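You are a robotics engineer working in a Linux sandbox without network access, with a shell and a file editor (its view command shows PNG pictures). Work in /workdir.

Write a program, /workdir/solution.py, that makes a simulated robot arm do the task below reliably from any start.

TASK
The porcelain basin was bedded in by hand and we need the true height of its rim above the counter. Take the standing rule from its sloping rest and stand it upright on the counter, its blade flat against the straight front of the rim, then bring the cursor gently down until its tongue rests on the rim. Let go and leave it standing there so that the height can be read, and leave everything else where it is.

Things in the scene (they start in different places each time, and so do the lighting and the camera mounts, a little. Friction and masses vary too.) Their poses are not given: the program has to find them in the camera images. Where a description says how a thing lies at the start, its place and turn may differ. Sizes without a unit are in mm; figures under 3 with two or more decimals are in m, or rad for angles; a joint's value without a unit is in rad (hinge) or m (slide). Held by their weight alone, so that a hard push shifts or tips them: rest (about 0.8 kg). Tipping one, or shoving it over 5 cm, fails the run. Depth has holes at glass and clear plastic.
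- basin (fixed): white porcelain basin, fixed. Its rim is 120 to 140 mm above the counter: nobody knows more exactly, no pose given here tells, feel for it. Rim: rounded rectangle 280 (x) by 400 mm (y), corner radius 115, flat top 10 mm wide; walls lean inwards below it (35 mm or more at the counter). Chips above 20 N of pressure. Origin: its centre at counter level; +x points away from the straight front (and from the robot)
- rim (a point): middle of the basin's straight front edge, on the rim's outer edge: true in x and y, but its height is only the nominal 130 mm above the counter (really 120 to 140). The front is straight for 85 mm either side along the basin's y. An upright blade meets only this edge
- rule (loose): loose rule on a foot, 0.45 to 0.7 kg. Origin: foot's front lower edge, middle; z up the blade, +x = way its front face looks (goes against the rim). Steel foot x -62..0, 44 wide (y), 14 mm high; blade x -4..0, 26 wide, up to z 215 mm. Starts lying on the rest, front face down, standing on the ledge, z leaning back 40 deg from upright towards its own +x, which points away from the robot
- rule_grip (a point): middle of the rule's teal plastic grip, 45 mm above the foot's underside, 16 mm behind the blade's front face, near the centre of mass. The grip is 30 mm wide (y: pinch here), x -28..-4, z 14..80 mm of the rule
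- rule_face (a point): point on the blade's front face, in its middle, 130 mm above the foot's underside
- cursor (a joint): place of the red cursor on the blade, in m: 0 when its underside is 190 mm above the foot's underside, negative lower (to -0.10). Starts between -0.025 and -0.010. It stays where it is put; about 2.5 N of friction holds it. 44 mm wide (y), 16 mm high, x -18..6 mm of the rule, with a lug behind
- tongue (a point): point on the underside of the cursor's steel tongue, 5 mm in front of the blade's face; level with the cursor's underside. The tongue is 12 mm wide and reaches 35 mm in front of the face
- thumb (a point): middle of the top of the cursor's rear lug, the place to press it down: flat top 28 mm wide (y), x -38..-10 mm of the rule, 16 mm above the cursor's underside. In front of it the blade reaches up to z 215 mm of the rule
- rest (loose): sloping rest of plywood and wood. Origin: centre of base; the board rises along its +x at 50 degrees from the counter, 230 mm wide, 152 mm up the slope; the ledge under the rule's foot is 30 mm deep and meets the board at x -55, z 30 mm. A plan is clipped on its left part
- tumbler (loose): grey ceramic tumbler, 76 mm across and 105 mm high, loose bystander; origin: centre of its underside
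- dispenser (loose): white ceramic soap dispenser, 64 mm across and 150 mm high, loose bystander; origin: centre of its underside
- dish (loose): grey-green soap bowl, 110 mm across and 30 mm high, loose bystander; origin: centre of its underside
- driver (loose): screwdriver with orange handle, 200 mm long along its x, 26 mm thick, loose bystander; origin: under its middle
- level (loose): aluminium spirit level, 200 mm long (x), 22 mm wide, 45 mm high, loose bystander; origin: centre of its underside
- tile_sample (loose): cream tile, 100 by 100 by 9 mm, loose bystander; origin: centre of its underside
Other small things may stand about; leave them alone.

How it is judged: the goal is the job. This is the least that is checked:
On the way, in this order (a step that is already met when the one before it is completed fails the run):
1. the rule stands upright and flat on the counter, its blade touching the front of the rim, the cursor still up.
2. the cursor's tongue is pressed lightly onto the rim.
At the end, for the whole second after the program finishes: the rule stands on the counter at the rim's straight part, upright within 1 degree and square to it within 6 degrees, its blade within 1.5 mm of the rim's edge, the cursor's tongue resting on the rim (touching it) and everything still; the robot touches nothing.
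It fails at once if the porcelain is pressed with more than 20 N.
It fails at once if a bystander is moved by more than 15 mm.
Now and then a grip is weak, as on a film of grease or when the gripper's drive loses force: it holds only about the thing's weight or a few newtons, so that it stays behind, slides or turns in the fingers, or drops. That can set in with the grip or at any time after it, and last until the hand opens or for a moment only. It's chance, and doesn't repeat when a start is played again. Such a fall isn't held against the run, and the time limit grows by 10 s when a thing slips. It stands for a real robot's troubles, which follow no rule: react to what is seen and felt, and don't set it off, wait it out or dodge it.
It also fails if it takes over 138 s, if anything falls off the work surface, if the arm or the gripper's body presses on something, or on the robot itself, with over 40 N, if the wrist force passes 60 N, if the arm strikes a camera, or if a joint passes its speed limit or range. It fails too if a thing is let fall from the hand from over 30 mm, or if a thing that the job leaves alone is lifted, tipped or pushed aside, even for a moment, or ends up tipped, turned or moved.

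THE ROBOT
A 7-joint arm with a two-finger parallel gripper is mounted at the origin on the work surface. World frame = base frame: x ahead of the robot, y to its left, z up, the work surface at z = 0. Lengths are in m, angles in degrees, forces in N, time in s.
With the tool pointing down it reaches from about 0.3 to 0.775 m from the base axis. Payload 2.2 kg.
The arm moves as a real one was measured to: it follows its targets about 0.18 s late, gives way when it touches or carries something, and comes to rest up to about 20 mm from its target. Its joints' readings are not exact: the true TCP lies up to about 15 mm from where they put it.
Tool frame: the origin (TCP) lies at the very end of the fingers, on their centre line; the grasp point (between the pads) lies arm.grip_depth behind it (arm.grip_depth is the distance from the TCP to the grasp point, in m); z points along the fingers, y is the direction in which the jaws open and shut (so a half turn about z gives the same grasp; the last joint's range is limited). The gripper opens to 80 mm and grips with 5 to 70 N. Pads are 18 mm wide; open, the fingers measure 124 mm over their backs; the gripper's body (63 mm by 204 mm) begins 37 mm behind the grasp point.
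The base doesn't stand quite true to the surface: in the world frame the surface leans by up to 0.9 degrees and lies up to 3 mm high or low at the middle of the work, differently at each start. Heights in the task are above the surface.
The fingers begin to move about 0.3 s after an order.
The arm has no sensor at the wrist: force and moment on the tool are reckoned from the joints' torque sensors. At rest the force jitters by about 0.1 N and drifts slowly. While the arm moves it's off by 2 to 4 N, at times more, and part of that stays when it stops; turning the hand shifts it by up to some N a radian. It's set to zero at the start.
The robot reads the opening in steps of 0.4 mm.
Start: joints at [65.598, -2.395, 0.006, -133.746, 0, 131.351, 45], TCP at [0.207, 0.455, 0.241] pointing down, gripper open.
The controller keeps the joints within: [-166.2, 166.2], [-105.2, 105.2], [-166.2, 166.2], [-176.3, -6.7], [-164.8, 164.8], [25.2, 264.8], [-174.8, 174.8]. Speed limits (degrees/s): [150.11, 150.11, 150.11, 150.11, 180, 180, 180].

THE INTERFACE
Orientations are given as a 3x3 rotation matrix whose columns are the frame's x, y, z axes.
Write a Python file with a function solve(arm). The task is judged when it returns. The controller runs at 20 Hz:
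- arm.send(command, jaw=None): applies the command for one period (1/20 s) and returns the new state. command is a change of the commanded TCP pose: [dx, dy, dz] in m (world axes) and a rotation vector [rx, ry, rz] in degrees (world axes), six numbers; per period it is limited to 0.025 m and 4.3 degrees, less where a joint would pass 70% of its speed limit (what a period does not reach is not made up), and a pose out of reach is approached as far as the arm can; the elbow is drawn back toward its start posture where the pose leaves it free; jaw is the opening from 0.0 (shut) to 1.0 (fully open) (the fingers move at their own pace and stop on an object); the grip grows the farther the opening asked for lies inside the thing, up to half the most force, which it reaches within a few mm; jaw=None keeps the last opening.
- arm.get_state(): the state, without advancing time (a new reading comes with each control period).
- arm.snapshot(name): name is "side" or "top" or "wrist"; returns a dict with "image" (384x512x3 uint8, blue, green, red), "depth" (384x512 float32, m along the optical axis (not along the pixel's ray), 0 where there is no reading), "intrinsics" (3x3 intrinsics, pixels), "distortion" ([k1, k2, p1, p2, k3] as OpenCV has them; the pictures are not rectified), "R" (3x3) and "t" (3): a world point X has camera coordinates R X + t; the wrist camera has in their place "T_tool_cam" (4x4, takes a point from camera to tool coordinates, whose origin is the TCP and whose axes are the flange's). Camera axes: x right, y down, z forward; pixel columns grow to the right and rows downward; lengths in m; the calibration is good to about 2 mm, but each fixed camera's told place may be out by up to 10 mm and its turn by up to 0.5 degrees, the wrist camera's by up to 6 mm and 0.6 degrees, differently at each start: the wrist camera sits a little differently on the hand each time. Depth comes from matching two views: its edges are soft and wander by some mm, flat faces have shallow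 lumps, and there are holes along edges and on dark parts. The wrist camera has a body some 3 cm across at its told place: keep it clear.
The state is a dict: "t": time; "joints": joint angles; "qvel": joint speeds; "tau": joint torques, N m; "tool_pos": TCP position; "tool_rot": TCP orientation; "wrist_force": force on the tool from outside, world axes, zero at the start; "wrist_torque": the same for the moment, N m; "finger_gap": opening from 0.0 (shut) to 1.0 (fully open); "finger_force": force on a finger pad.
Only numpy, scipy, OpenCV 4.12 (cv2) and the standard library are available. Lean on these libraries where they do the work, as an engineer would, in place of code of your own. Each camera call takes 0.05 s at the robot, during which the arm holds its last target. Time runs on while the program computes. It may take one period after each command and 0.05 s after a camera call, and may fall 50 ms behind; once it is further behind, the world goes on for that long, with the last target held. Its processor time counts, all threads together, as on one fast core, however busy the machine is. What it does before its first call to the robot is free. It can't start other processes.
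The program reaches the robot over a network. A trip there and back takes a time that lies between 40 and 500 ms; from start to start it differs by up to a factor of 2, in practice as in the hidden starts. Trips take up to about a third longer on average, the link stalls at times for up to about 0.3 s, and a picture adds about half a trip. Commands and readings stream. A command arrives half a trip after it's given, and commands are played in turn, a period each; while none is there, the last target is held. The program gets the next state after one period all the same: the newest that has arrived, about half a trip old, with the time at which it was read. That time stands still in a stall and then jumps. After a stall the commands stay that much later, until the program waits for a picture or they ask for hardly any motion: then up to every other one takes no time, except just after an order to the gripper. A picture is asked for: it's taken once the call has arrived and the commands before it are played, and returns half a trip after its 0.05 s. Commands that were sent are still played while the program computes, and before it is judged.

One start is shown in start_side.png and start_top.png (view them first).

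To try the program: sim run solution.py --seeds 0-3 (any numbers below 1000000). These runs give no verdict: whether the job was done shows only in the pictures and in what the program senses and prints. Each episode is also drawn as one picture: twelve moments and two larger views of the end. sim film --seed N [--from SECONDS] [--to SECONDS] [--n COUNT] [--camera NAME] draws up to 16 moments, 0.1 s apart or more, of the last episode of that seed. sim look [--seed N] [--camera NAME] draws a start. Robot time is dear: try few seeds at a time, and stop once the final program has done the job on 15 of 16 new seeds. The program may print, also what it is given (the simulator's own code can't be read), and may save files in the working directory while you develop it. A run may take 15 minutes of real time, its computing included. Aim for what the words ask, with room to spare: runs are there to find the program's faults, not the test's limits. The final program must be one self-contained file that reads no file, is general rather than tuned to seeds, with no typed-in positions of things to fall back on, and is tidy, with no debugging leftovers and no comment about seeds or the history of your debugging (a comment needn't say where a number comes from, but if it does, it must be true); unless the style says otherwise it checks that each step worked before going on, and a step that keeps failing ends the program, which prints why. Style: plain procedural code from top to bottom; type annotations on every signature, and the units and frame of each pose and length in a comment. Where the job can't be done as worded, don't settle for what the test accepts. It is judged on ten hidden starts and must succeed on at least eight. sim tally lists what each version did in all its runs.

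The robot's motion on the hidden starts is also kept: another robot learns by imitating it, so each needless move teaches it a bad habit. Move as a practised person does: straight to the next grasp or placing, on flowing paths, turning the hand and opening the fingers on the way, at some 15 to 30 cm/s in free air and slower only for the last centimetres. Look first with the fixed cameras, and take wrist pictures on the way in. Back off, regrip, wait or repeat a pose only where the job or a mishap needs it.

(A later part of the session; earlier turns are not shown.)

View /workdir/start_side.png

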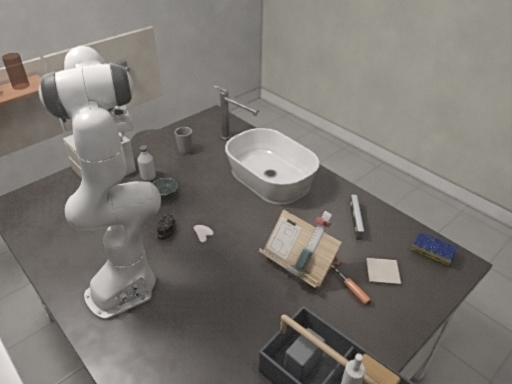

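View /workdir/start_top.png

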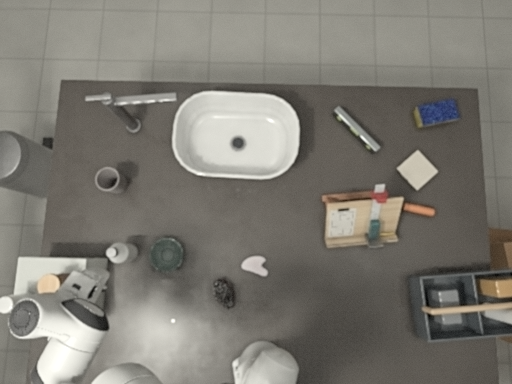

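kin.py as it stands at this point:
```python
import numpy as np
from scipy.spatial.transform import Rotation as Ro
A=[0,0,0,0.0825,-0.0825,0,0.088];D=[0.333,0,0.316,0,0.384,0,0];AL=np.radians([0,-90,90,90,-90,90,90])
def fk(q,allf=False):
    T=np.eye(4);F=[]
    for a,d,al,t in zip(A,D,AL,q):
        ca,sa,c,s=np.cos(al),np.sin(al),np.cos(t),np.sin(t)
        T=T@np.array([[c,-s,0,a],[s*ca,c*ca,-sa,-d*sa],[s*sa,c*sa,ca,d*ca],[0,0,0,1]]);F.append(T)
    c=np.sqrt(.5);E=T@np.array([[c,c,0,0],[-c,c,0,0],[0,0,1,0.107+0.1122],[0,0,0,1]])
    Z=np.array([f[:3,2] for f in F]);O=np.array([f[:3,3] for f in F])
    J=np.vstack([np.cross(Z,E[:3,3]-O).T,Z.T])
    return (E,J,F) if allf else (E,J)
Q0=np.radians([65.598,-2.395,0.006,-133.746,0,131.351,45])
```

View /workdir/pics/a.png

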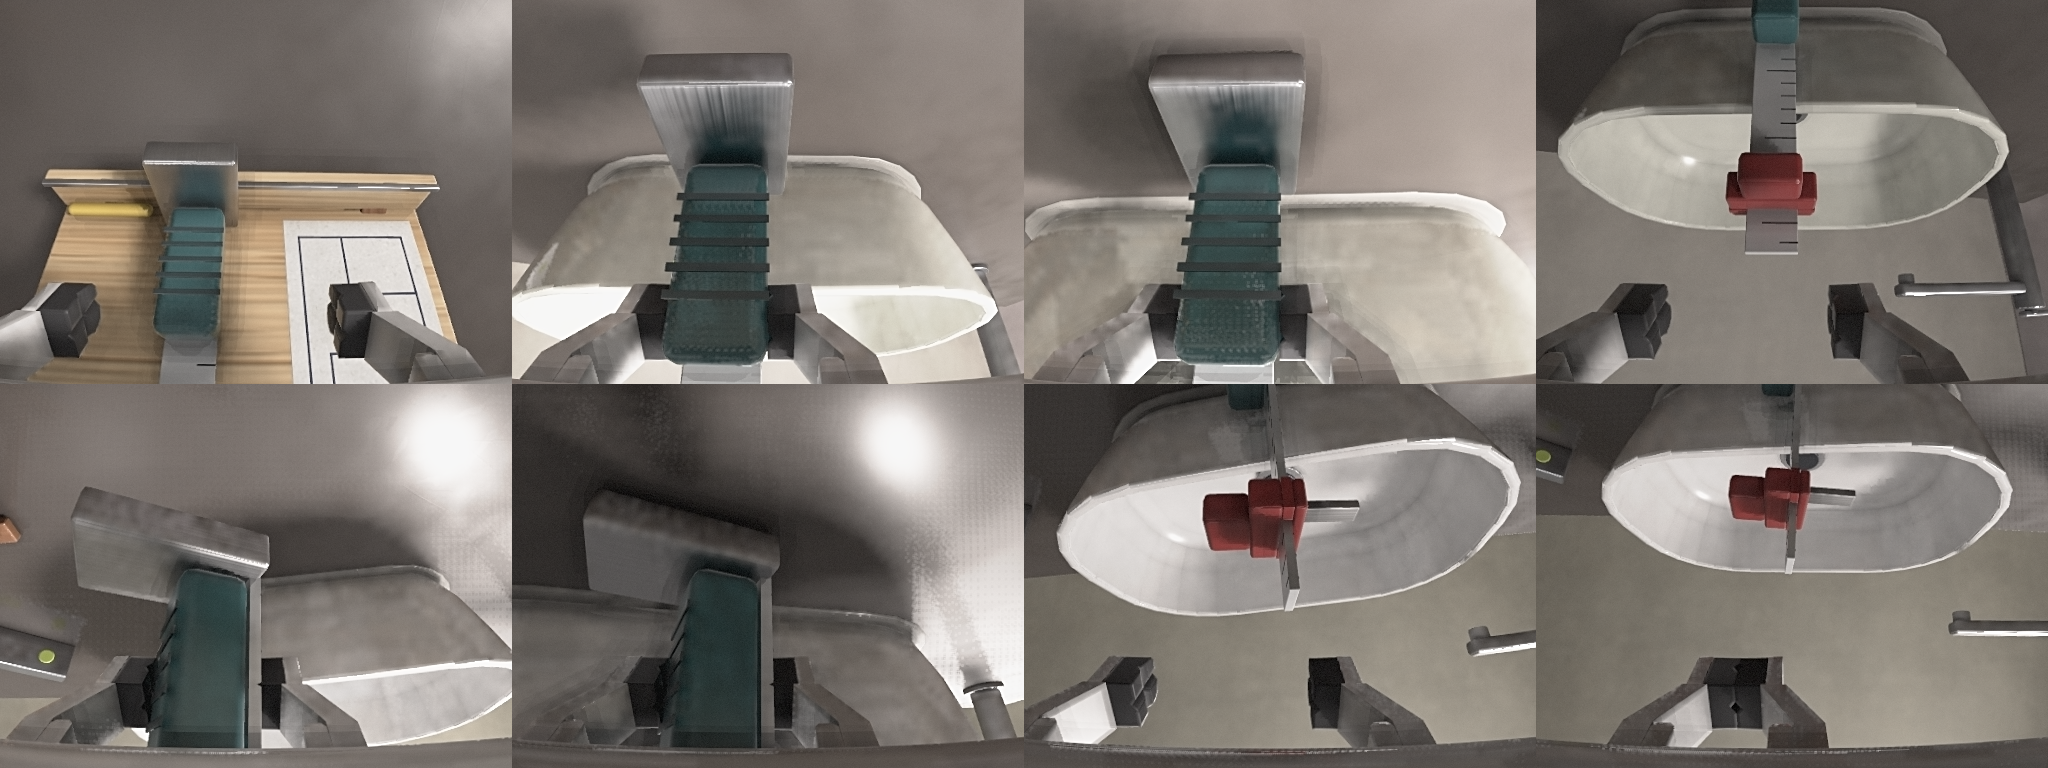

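```bash
cd /workdir; cat > id4.py <<'E'
import pickle,sys,numpy as np
from kin import *
np.set_printoptions(precision=2,suppress=True,linewidth=220,floatmode='fixed')
VL=np.radians([150.11]*4+[180]*3)*0.7*0.05
def err(E,p,R): return np.r_[p-E[:3,3],Ro.from_matrix(R@E[:3,:3].T).as_rotvec()]
def ik(q,c,w,lam=0.01,wr=1):
    E,J=fk(q);p=E[:3,3]+c[:3];R=Ro.from_rotvec(c[3:],degrees=True).as_matrix()@E[:3,:3];q1=q.copy()
    for it in range(3):
        if it: E,J=fk(q1)
        q1=q1+J.T@np.linalg.solve(J@J.T+lam**2*np.eye(6),err(E,p,R))
        if it==0: n=np.linalg.svd(J)[2][-1]; q1+=n*(n@(w*(Q0-q)))
    d=q1-q; return q+d/max(1,np.max(abs(d)/VL))
def load(f):
    L=pickle.load(open(f,'rb'));return L,[s[0] for s in L['steps']],np.array([s[2]['joints'] for s in L['steps']]),np.array([s[2]['t'] for s in L['steps']])
def emu(C,w,**k):
    q=np.radians([65.598,-2.14,0.006,-133.768,0,131.346,45]);o=[]
    for c in C: q=ik(q,c,w,**k);o.append(q)
    return np.degrees(o)
if __name__=='__main__':
  L,C,M,T=load('data/r_23ade3d0.pkl')
  for nm,w0 in (('no17',[0,1,1,1,1,1,0]),('3',[0,0,1,0,0,0,0]),('35',[0,0,1,0,1,0,0]),('234',[0,1,1,1,0,0,0]),('no1',[0,1,1,1,1,1,1]),('no7',[1,1,1,1,1,1,0])):
    for k in (.02,.025,.03,.04):
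        Q=emu(C,np.array(w0)*k);print(nm,k,np.sqrt(np.mean((Q[:-9]-M[9:])**2,0)),Q[400])
  print(M[405])
  Q=emu(C,np.array([0,1,1,1,1,1,0])*.03)
  for i in list(range(108,170,3))+list(range(255,400,4)):
    E,_=fk(np.radians(Q[i-7]));Em,J=fk(np.radians(M[i]))
    print(i,np.degrees(np.linalg.pinv(J)@err(Em,E[:3,3],E[:3,:3])),np.degrees(L['steps'][i-7][4]),M[i])
E
python3 id4.py
```

```text
no17 0.02 [11.82  5.23 11.38  4.02  9.40  3.82  8.68] [  -5.27   37.94    7.53 -133.82  -10.50  215.93 -139.21]
no17 0.025 [8.43 5.18 8.00 4.01 7.67 4.05 7.87] [  -6.27   38.46    8.13 -133.76  -10.43  216.29 -140.42]
no17 0.03 [6.54 5.09 5.96 3.99 6.43 4.07 7.38] [  -6.60   38.49    8.52 -133.78  -10.16  216.26 -140.82]
no17 0.04 [5.46 5.04 4.43 3.95 5.40 4.09 7.31] [  -6.89   38.50    8.87 -133.80   -9.91  216.24 -141.18]
3 0.02 [88.55 96.32 93.83  7.23 98.54 61.76 49.99] [  98.69 -107.72 -104.06 -128.57 -142.47  125.08  -89.27]
3 0.025 [16.68  5.28 16.08  4.02 10.94  3.50 10.75] [   2.75   36.31   -0.84 -133.60  -15.98  215.23 -128.93]
3 0.03 [12.90  5.21 12.75  4.05 10.05  3.91 10.10] [   2.26   37.78   -1.45 -133.27  -16.52  216.74 -130.14]
3 0.04 [8.60 5.11 8.89 4.06 7.80 4.26 8.98] [   1.71   38.31   -1.42 -133.16  -16.80  217.21 -130.81]
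35 0.02 [13.61  5.21 13.07  4.02  9.73  3.59  8.96] [  -2.31   37.12    4.77 -133.79  -12.10  215.46 -135.47]
35 0.025 [9.35 5.20 9.09 4.03 8.25 4.05 8.18] [  -3.40   38.22    4.80 -133.60  -12.65  216.49 -136.91]
35 0.03 [7.05 5.11 6.73 4.01 6.87 4.11 7.48] [  -4.05   38.33    5.46 -133.62  -12.27  216.50 -137.68]
35 0.04 [5.06 5.03 4.18 3.97 5.43 4.12 6.97] [  -4.87   38.37    6.45 -133.67  -11.60  216.42 -138.69]
234 0.02 [95.99 68.49 99.31  9.92 96.13 43.87 71.52] [ 113.24  -62.71 -115.03 -124.22 -137.55  151.30  -50.67]
234 0.025 [13.71  5.23 13.42  4.04 10.35  3.80 10.16] [   1.86   37.55   -0.74 -133.36  -15.97  216.45 -130.57]
234 0.03 [10.52  5.23 10.63  4.07  9.10  4.19  9.47] [   1.28   38.26   -0.88 -133.21  -16.43  217.12 -131.31]
234 0.04 [7.44 5.09 7.55 4.04 6.98 4.27 8.44] [   0.88   38.28   -0.44 -133.23  -16.17  217.09 -131.78]
no1 0.02 [ 98.34  70.34 102.66  11.77 102.55  42.35  73.75] [ 121.03  -57.15 -123.32 -119.88 -143.95  158.47  -42.03]
no1 0.025 [ 98.27  70.30 102.58  11.79 102.76  42.31  74.11] [ 120.93  -57.08 -123.26 -119.95 -143.98  158.44  -41.96]
no1 0.03 [ 98.20  70.26 102.51  11.80 102.92  42.29  74.39] [ 120.83  -57.01 -123.19 -120.02 -144.01  158.42  -41.89]
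no1 0.04 [ 98.04  70.19 102.37  11.79 103.08  42.26  74.75] [ 120.64  -56.87 -123.09 -120.16 -143.97  158.39  -41.83]
no7 0.02 [89.60 72.45 96.77  6.76 91.74 49.05 64.27] [ 103.24  -68.17 -110.64 -130.00 -133.54  144.00  -58.26]
no7 0.025 [87.46 70.42 94.61  6.05 92.01 49.19 67.63] [ 101.17  -65.20 -109.07 -132.33 -134.71  143.75  -52.77]
no7 0.03 [22.90  5.62 22.77  4.00 16.80  3.80 17.20] [  11.57   37.35  -11.98 -132.77  -23.29  216.68 -118.43]
no7 0.04 [20.96  5.79 21.36  4.10 16.72  4.33 16.80] [  10.96   38.59  -12.22 -132.44  -23.42  218.02 -119.72]
[  -5.70   36.21    8.07 -136.87  -10.16  215.32 -139.20]
108 [-2.01  4.42  2.24  1.23  4.46  3.05 -3.83] [-0.25  0.85  0.30  0.66  0.60  0.85 -0.50] [ -20.47   13.30  -15.63 -140.28    7.17  156.14 -172.28]
111 [-1.57  0.94  1.41  0.25  2.39  0.28 -2.40] [-0.25  0.78  0.28  0.34  0.58  0.31 -0.50] [ -23.69   16.25  -12.33 -139.60    7.18  158.03 -172.28]
114 [-1.54  0.97  1.31  0.07  2.24 -0.53 -2.31] [-0.25  0.85  0.30  0.22  0.60 -0.45 -0.50] [ -24.19   16.35  -11.79 -139.54    7.18  158.03 -172.28]
117 [-1.51  0.58  1.25 -0.16  2.16 -0.93 -2.31] [-0.25  0.47  0.30  0.07  0.60 -0.85 -0.50] [ -24.91   16.35  -11.07 -139.54    7.18  157.92 -172.28]
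120 [-1.40 -0.11  1.12 -0.75  2.01 -0.47 -2.29] [-0.25 -0.15  0.30 -0.45  0.60 -0.85 -0.50] [ -25.63   16.35  -10.41 -139.54    7.18  157.30 -172.28]
123 [-1.27  0.43  0.92 -1.22  1.69 -0.08 -2.15] [-0.25  0.35  0.30 -0.89  0.60 -0.85 -0.50] [ -26.61   16.35   -9.46 -139.54    7.18  156.87 -172.28]
126 [-1.21  0.98  0.82 -1.33  1.47  0.03 -2.10] [-0.25  0.85  0.30 -0.95  0.60 -0.85 -0.50] [ -27.29   16.35   -8.82 -139.54    7.18  156.75 -172.28]
129 [-1.00  1.01  0.63 -1.06  1.10  1.32 -1.94] [-0.25  0.85  0.30 -0.95  0.60 -0.10 -0.50] [ -28.22   16.35   -7.98 -139.86    7.18  156.31 -172.28]
132 [-0.83  1.04  0.43 -0.54  0.69  2.52 -1.82] [-0.25  0.85  0.27 -0.95  0.49  0.85 -0.50] [ -28.89   16.35   -7.38 -140.42    7.16  156.23 -172.28]
135 [-0.60  1.07 -0.04 -0.42 -0.19  2.71 -1.62] [-0.21  0.85 -0.01 -0.95 -0.17  0.85 -0.50] [ -29.59   16.35   -6.77 -140.59    6.96  156.23 -172.28]
138 [-0.26  1.05 -0.26 -0.26 -0.84  2.80 -1.36] [ 0.20  0.85 -0.30 -0.76 -0.60  0.85 -0.41] [ -29.88   16.35   -6.52 -140.58    6.80  156.41 -172.28]
141 [-0.06  1.06 -0.27  0.89 -0.68  2.84 -0.62] [ 0.25  0.85 -0.30  0.29 -0.60  0.85  0.09] [ -30.31   16.35   -6.28 -140.59    6.20  156.67 -172.28]
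144 [-0.03  1.10 -0.06  1.69  0.05  2.61  0.11] [ 0.25  0.85 -0.30  0.95 -0.60  0.85  0.50] [ -30.68   16.35   -6.21 -140.59    4.94  157.21 -172.28]
147 [-0.02  1.17 -0.20  1.62 -0.04  2.15  0.28] [ 0.25  0.85 -0.30  0.95 -0.60  0.85  0.50] [ -30.69   16.35   -6.10 -140.36    4.73  157.94 -172.28]
150 [-0.03  1.23 -0.20  0.76  0.01  2.06  0.33] [ 0.25  0.85 -0.30  0.95 -0.60  0.85  0.50] [ -30.76   16.35   -6.00 -139.35    4.42  158.27 -172.10]
153 [ 0.01  1.20 -0.10  0.53  0.19  2.07  0.49] [ 0.25  0.82 -0.30  0.95 -0.60  0.85  0.50] [ -30.92   16.35   -5.90 -139.03    4.04  158.41 -171.88]
156 [-0.01  1.23 -0.02  0.52  0.43  1.64  0.63] [ 0.25  0.85 -0.30  0.95 -0.47  0.65  0.50] [ -31.08   16.35   -5.78 -138.95    3.74  158.63 -171.65]
159 [-0.47  1.26  0.08  0.40  1.14  0.23  0.55] [ 0.01  0.85 -0.30  0.92  0.17 -0.46  0.50] [ -31.21   16.35   -5.58 -138.87    3.52  158.83 -171.30]
162 [-0.91  1.34  0.08  0.20  1.61 -0.32  0.33] [-0.25  0.85 -0.30  0.79  0.60 -0.85  0.50] [ -31.33   16.35   -5.38 -138.83    3.46  158.84 -170.97]
165 [-1.04  1.44  0.12  0.07  1.56 -0.38 -0.07] [-0.25  0.85 -0.22  0.67  0.60 -0.85  0.39] [ -31.59   16.35   -5.08 -138.83    3.46  158.70 -170.56]
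168 [-1.28  1.56  0.19 -0.20  1.24 -0.16 -1.20] [-0.25  0.85 -0.08  0.42  0.60 -0.85 -0.16] [ -32.13   16.34   -4.42 -138.83    3.47  158.26 -169.69]
255 [ 1.34  6.52 -0.63  4.14  2.46  5.43 -2.08] [ 0.25  0.85 -0.30  0.95  0.60  0.85 -0.50] [   6.06   30.51   -7.14 -140.74  -21.78  215.20 -123.54]
259 [ 0.54  2.56 -0.48  2.08  0.83  3.44 -1.35] [ 0.25  0.85 -0.30  0.95  0.60  0.85 -0.50] [   6.06   34.35   -6.44 -138.62  -19.89  216.86 -124.95]
263 [ 0.17  0.59 -0.41  0.79  0.03  2.05 -0.98] [ 0.25  0.85 -0.27  0.95  0.47  0.77 -0.50] [   5.64   35.73   -5.59 -137.67  -18.79  217.82 -126.18]
267 [ 0.25  0.60 -0.27  0.83 -0.16  1.79 -0.98] [ 0.25  0.85 -0.17  0.95  0.15  0.67 -0.50] [   4.37   35.73   -4.20 -137.66  -18.09  217.82 -127.58]
271 [ 0.08 -0.74 -0.17  0.87 -0.79 -0.03 -0.81] [-0.01 -0.34  0.04  0.95 -0.60 -0.85 -0.50] [   3.36   35.73   -3.01 -137.66  -17.67  217.82 -128.74]
275 [-0.04 -1.46 -0.19  0.78 -0.47 -0.24 -0.47] [-0.25 -0.85  0.30  0.95 -0.60 -0.85 -0.46] [   2.32   35.71   -1.69 -137.54  -17.63  217.60 -129.88]
279 [ 0.10 -1.19 -0.22  0.41 -0.13 -0.23 -0.39] [-0.25 -0.85  0.30  0.95 -0.60 -0.85 -0.17] [   1.31   35.25   -0.65 -137.12  -17.52  217.15 -130.50]
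283 [ 0.41  0.00 -0.50  0.42  0.90  0.19 -0.34] [-0.09 -0.21  0.10  0.95 -0.03 -0.85  0.26] [   0.31   34.77    0.45 -137.05  -17.14  216.45 -131.18]
287 [ 0.94  1.17 -1.08  0.43  1.71  0.28 -0.90] [ 0.25  0.85 -0.30  0.94  0.60 -0.85  0.08] [  -0.38   34.77    1.24 -137.06  -16.59  216.18 -131.55]
291 [ 0.62  1.10 -0.80 -0.41  0.64  1.07 -0.99] [ 0.25  0.85 -0.30  0.13  0.60 -0.85 -0.20] [  -0.42   34.95    1.39 -137.10  -14.95  215.23 -132.23]
295 [ 0.60  0.82 -0.77 -1.48  0.32  1.22 -1.08] [ 0.25  0.85 -0.30 -0.88  0.60 -0.84 -0.50] [  -0.47   35.36    1.50 -137.09  -14.24  215.04 -132.70]
299 [ 0.21  0.93 -0.50 -1.55  0.00  3.03 -0.85] [ 0.25  0.85 -0.30 -0.95  0.60  0.85 -0.50] [  -0.82   35.43    2.09 -137.24  -13.36  215.07 -133.86]
303 [ 0.09  1.24 -0.36 -1.04 -0.46  3.20 -0.98] [ 0.25  0.85 -0.30 -0.56  0.21  0.85 -0.50] [  -1.12   35.43    2.47 -137.37  -12.99  215.26 -134.39]
307 [-0.23  1.30  0.07 -0.23 -1.27  2.81 -0.85] [-0.14  0.85  0.11 -0.12 -0.60  0.85 -0.50] [  -1.62   35.43    2.93 -137.81  -12.90  215.88 -134.98]
311 [-0.34  1.40  0.27 -0.18 -1.19  3.03 -0.50] [-0.25  0.85  0.30 -0.09 -0.60  0.85 -0.47] [  -2.11   35.45    3.47 -137.84  -12.90  215.90 -135.74]
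315 [-0.35  1.46  0.19  0.73 -0.91  3.09 -0.43] [-0.25  0.85  0.30  0.75 -0.60  0.85 -0.21] [  -2.81   35.52    4.38 -137.86  -12.90  215.92 -136.24]
319 [-0.45  1.51  0.30  1.02 -0.62  3.02 -0.03] [-0.25  0.85  0.30  0.95 -0.60  0.85  0.50] [  -3.28   35.60    4.96 -137.86  -12.90  216.03 -136.43]
323 [-0.28  1.61  0.10  1.28 -0.34  2.92 -0.17] [-0.25  0.85  0.30  0.95 -0.50  0.85  0.50] [  -3.68   35.65    5.46 -137.86  -12.90  216.07 -136.43]
327 [ 0.12  1.64 -0.29  1.45  0.53  2.72 -0.29] [-0.23  0.85  0.28  0.95  0.17  0.73  0.50] [  -4.23   35.72    6.02 -137.86  -12.90  216.13 -136.43]
331 [ 0.41  1.69 -0.67  1.58  0.92  2.21 -0.61] [ 0.06  0.85 -0.13  0.95  0.60  0.30  0.45] [  -4.44   35.75    6.25 -137.82  -12.55  216.13 -136.43]
335 [ 0.65  1.72 -0.92  1.69  0.44  1.41 -1.33] [ 0.25  0.85 -0.30  0.95  0.60 -0.42 -0.18] [  -4.44   35.80    6.28 -137.74  -11.90  216.13 -136.43]
339 [ 0.67  1.71 -0.92  1.75  0.15  0.89 -1.50] [ 0.25  0.85 -0.30  0.95  0.60 -0.85 -0.50] [  -4.44   35.88    6.28 -137.61  -11.37  216.13 -136.81]
343 [ 0.62  1.75 -0.86  1.89  0.21  0.77 -1.34] [ 0.25  0.85 -0.30  0.95  0.60 -0.85 -0.50] [  -4.44   35.91    6.28 -137.58  -11.27  216.13 -137.27]
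347 [ 0.38  1.73 -0.54  1.92 -0.50  0.63 -1.30] [ 0.25  0.85 -0.30  0.95 -0.01 -0.85 -0.50] [  -4.44   35.99    6.28 -137.45  -11.00  216.13 -137.82]
351 [ 0.21  1.75 -0.32  1.99 -1.04  0.54 -1.31] [ 0.25  0.85 -0.30  0.95 -0.60 -0.85 -0.50] [  -4.44   36.02    6.28 -137.35  -10.97  216.06 -138.12]
355 [ 0.05  1.76  0.13  2.02 -1.06  0.52 -0.72] [ 0.19  0.85  0.06  0.95 -0.60 -0.85 -0.47] [  -4.44   36.07    6.34 -137.20  -10.97  215.91 -138.80]
359 [-0.38  1.74  0.42  1.97 -1.06  0.53 -0.07] [-0.07  0.85  0.30  0.95 -0.60 -0.85 -0.02] [  -4.44   36.14    6.52 -136.99  -10.97  215.73 -139.11]
363 [-0.67  1.76  0.42  2.01 -0.91  0.50  0.29] [-0.25  0.85  0.30  0.95 -0.60 -0.85  0.50] [  -4.62   36.19    6.91 -136.88  -10.97  215.60 -139.12]
367 [-0.56  1.82  0.42  2.17 -0.78  0.43  0.28] [-0.25  0.85  0.30  0.95 -0.60 -0.85  0.50] [  -4.98   36.20    7.23 -136.88  -10.97  215.52 -139.12]
371 [-0.39  1.89  0.31  2.34 -0.44  0.38  0.27] [-0.25  0.85  0.30  0.95 -0.42 -0.85  0.50] [  -5.39   36.21    7.61 -136.88  -10.97  215.41 -139.12]
375 [-0.24  1.95  0.19  2.53  0.10  0.31  0.42] [-0.25  0.85  0.30  0.95  0.08 -0.85  0.50] [  -5.59   36.21    7.79 -136.88  -10.97  215.36 -139.12]
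379 [-0.06  2.01  0.08  2.71  0.66  0.23  0.56] [-0.20  0.85  0.30  0.95  0.60 -0.85  0.50] [  -5.68   36.21    7.86 -136.87  -10.97  215.33 -139.12]
383 [0.08 2.09 0.15 2.87 0.45 0.11 0.38] [ 0.08  0.85  0.27  0.95  0.60 -0.85  0.50] [  -5.70   36.21    7.99 -136.87  -10.47  215.32 -139.12]
387 [0.19 2.16 0.09 3.05 0.52 0.02 0.28] [ 0.25  0.85  0.15  0.95  0.60 -0.85  0.50] [  -5.70   36.21    8.03 -136.87  -10.32  215.32 -139.12]
391 [ 0.16  2.17 -0.03  3.05  0.54  0.10  0.21] [ 0.25  0.85  0.01  0.95  0.60 -0.79  0.47] [  -5.70   36.21    8.05 -136.87  -10.27  215.32 -139.12]
395 [ 0.10  2.18 -0.22  3.05  0.40  0.34 -0.05] [ 0.22  0.85 -0.18  0.95  0.54 -0.57  0.26] [  -5.70   36.20    8.06 -136.87  -10.16  215.32 -139.12]
399 [ 0.03  2.19 -0.37  3.06  0.19  0.58 -0.31] [ 0.15  0.85 -0.30  0.95  0.38 -0.36  0.00] [  -5.70   36.21    8.06 -136.87  -10.16  215.32 -139.12]
```

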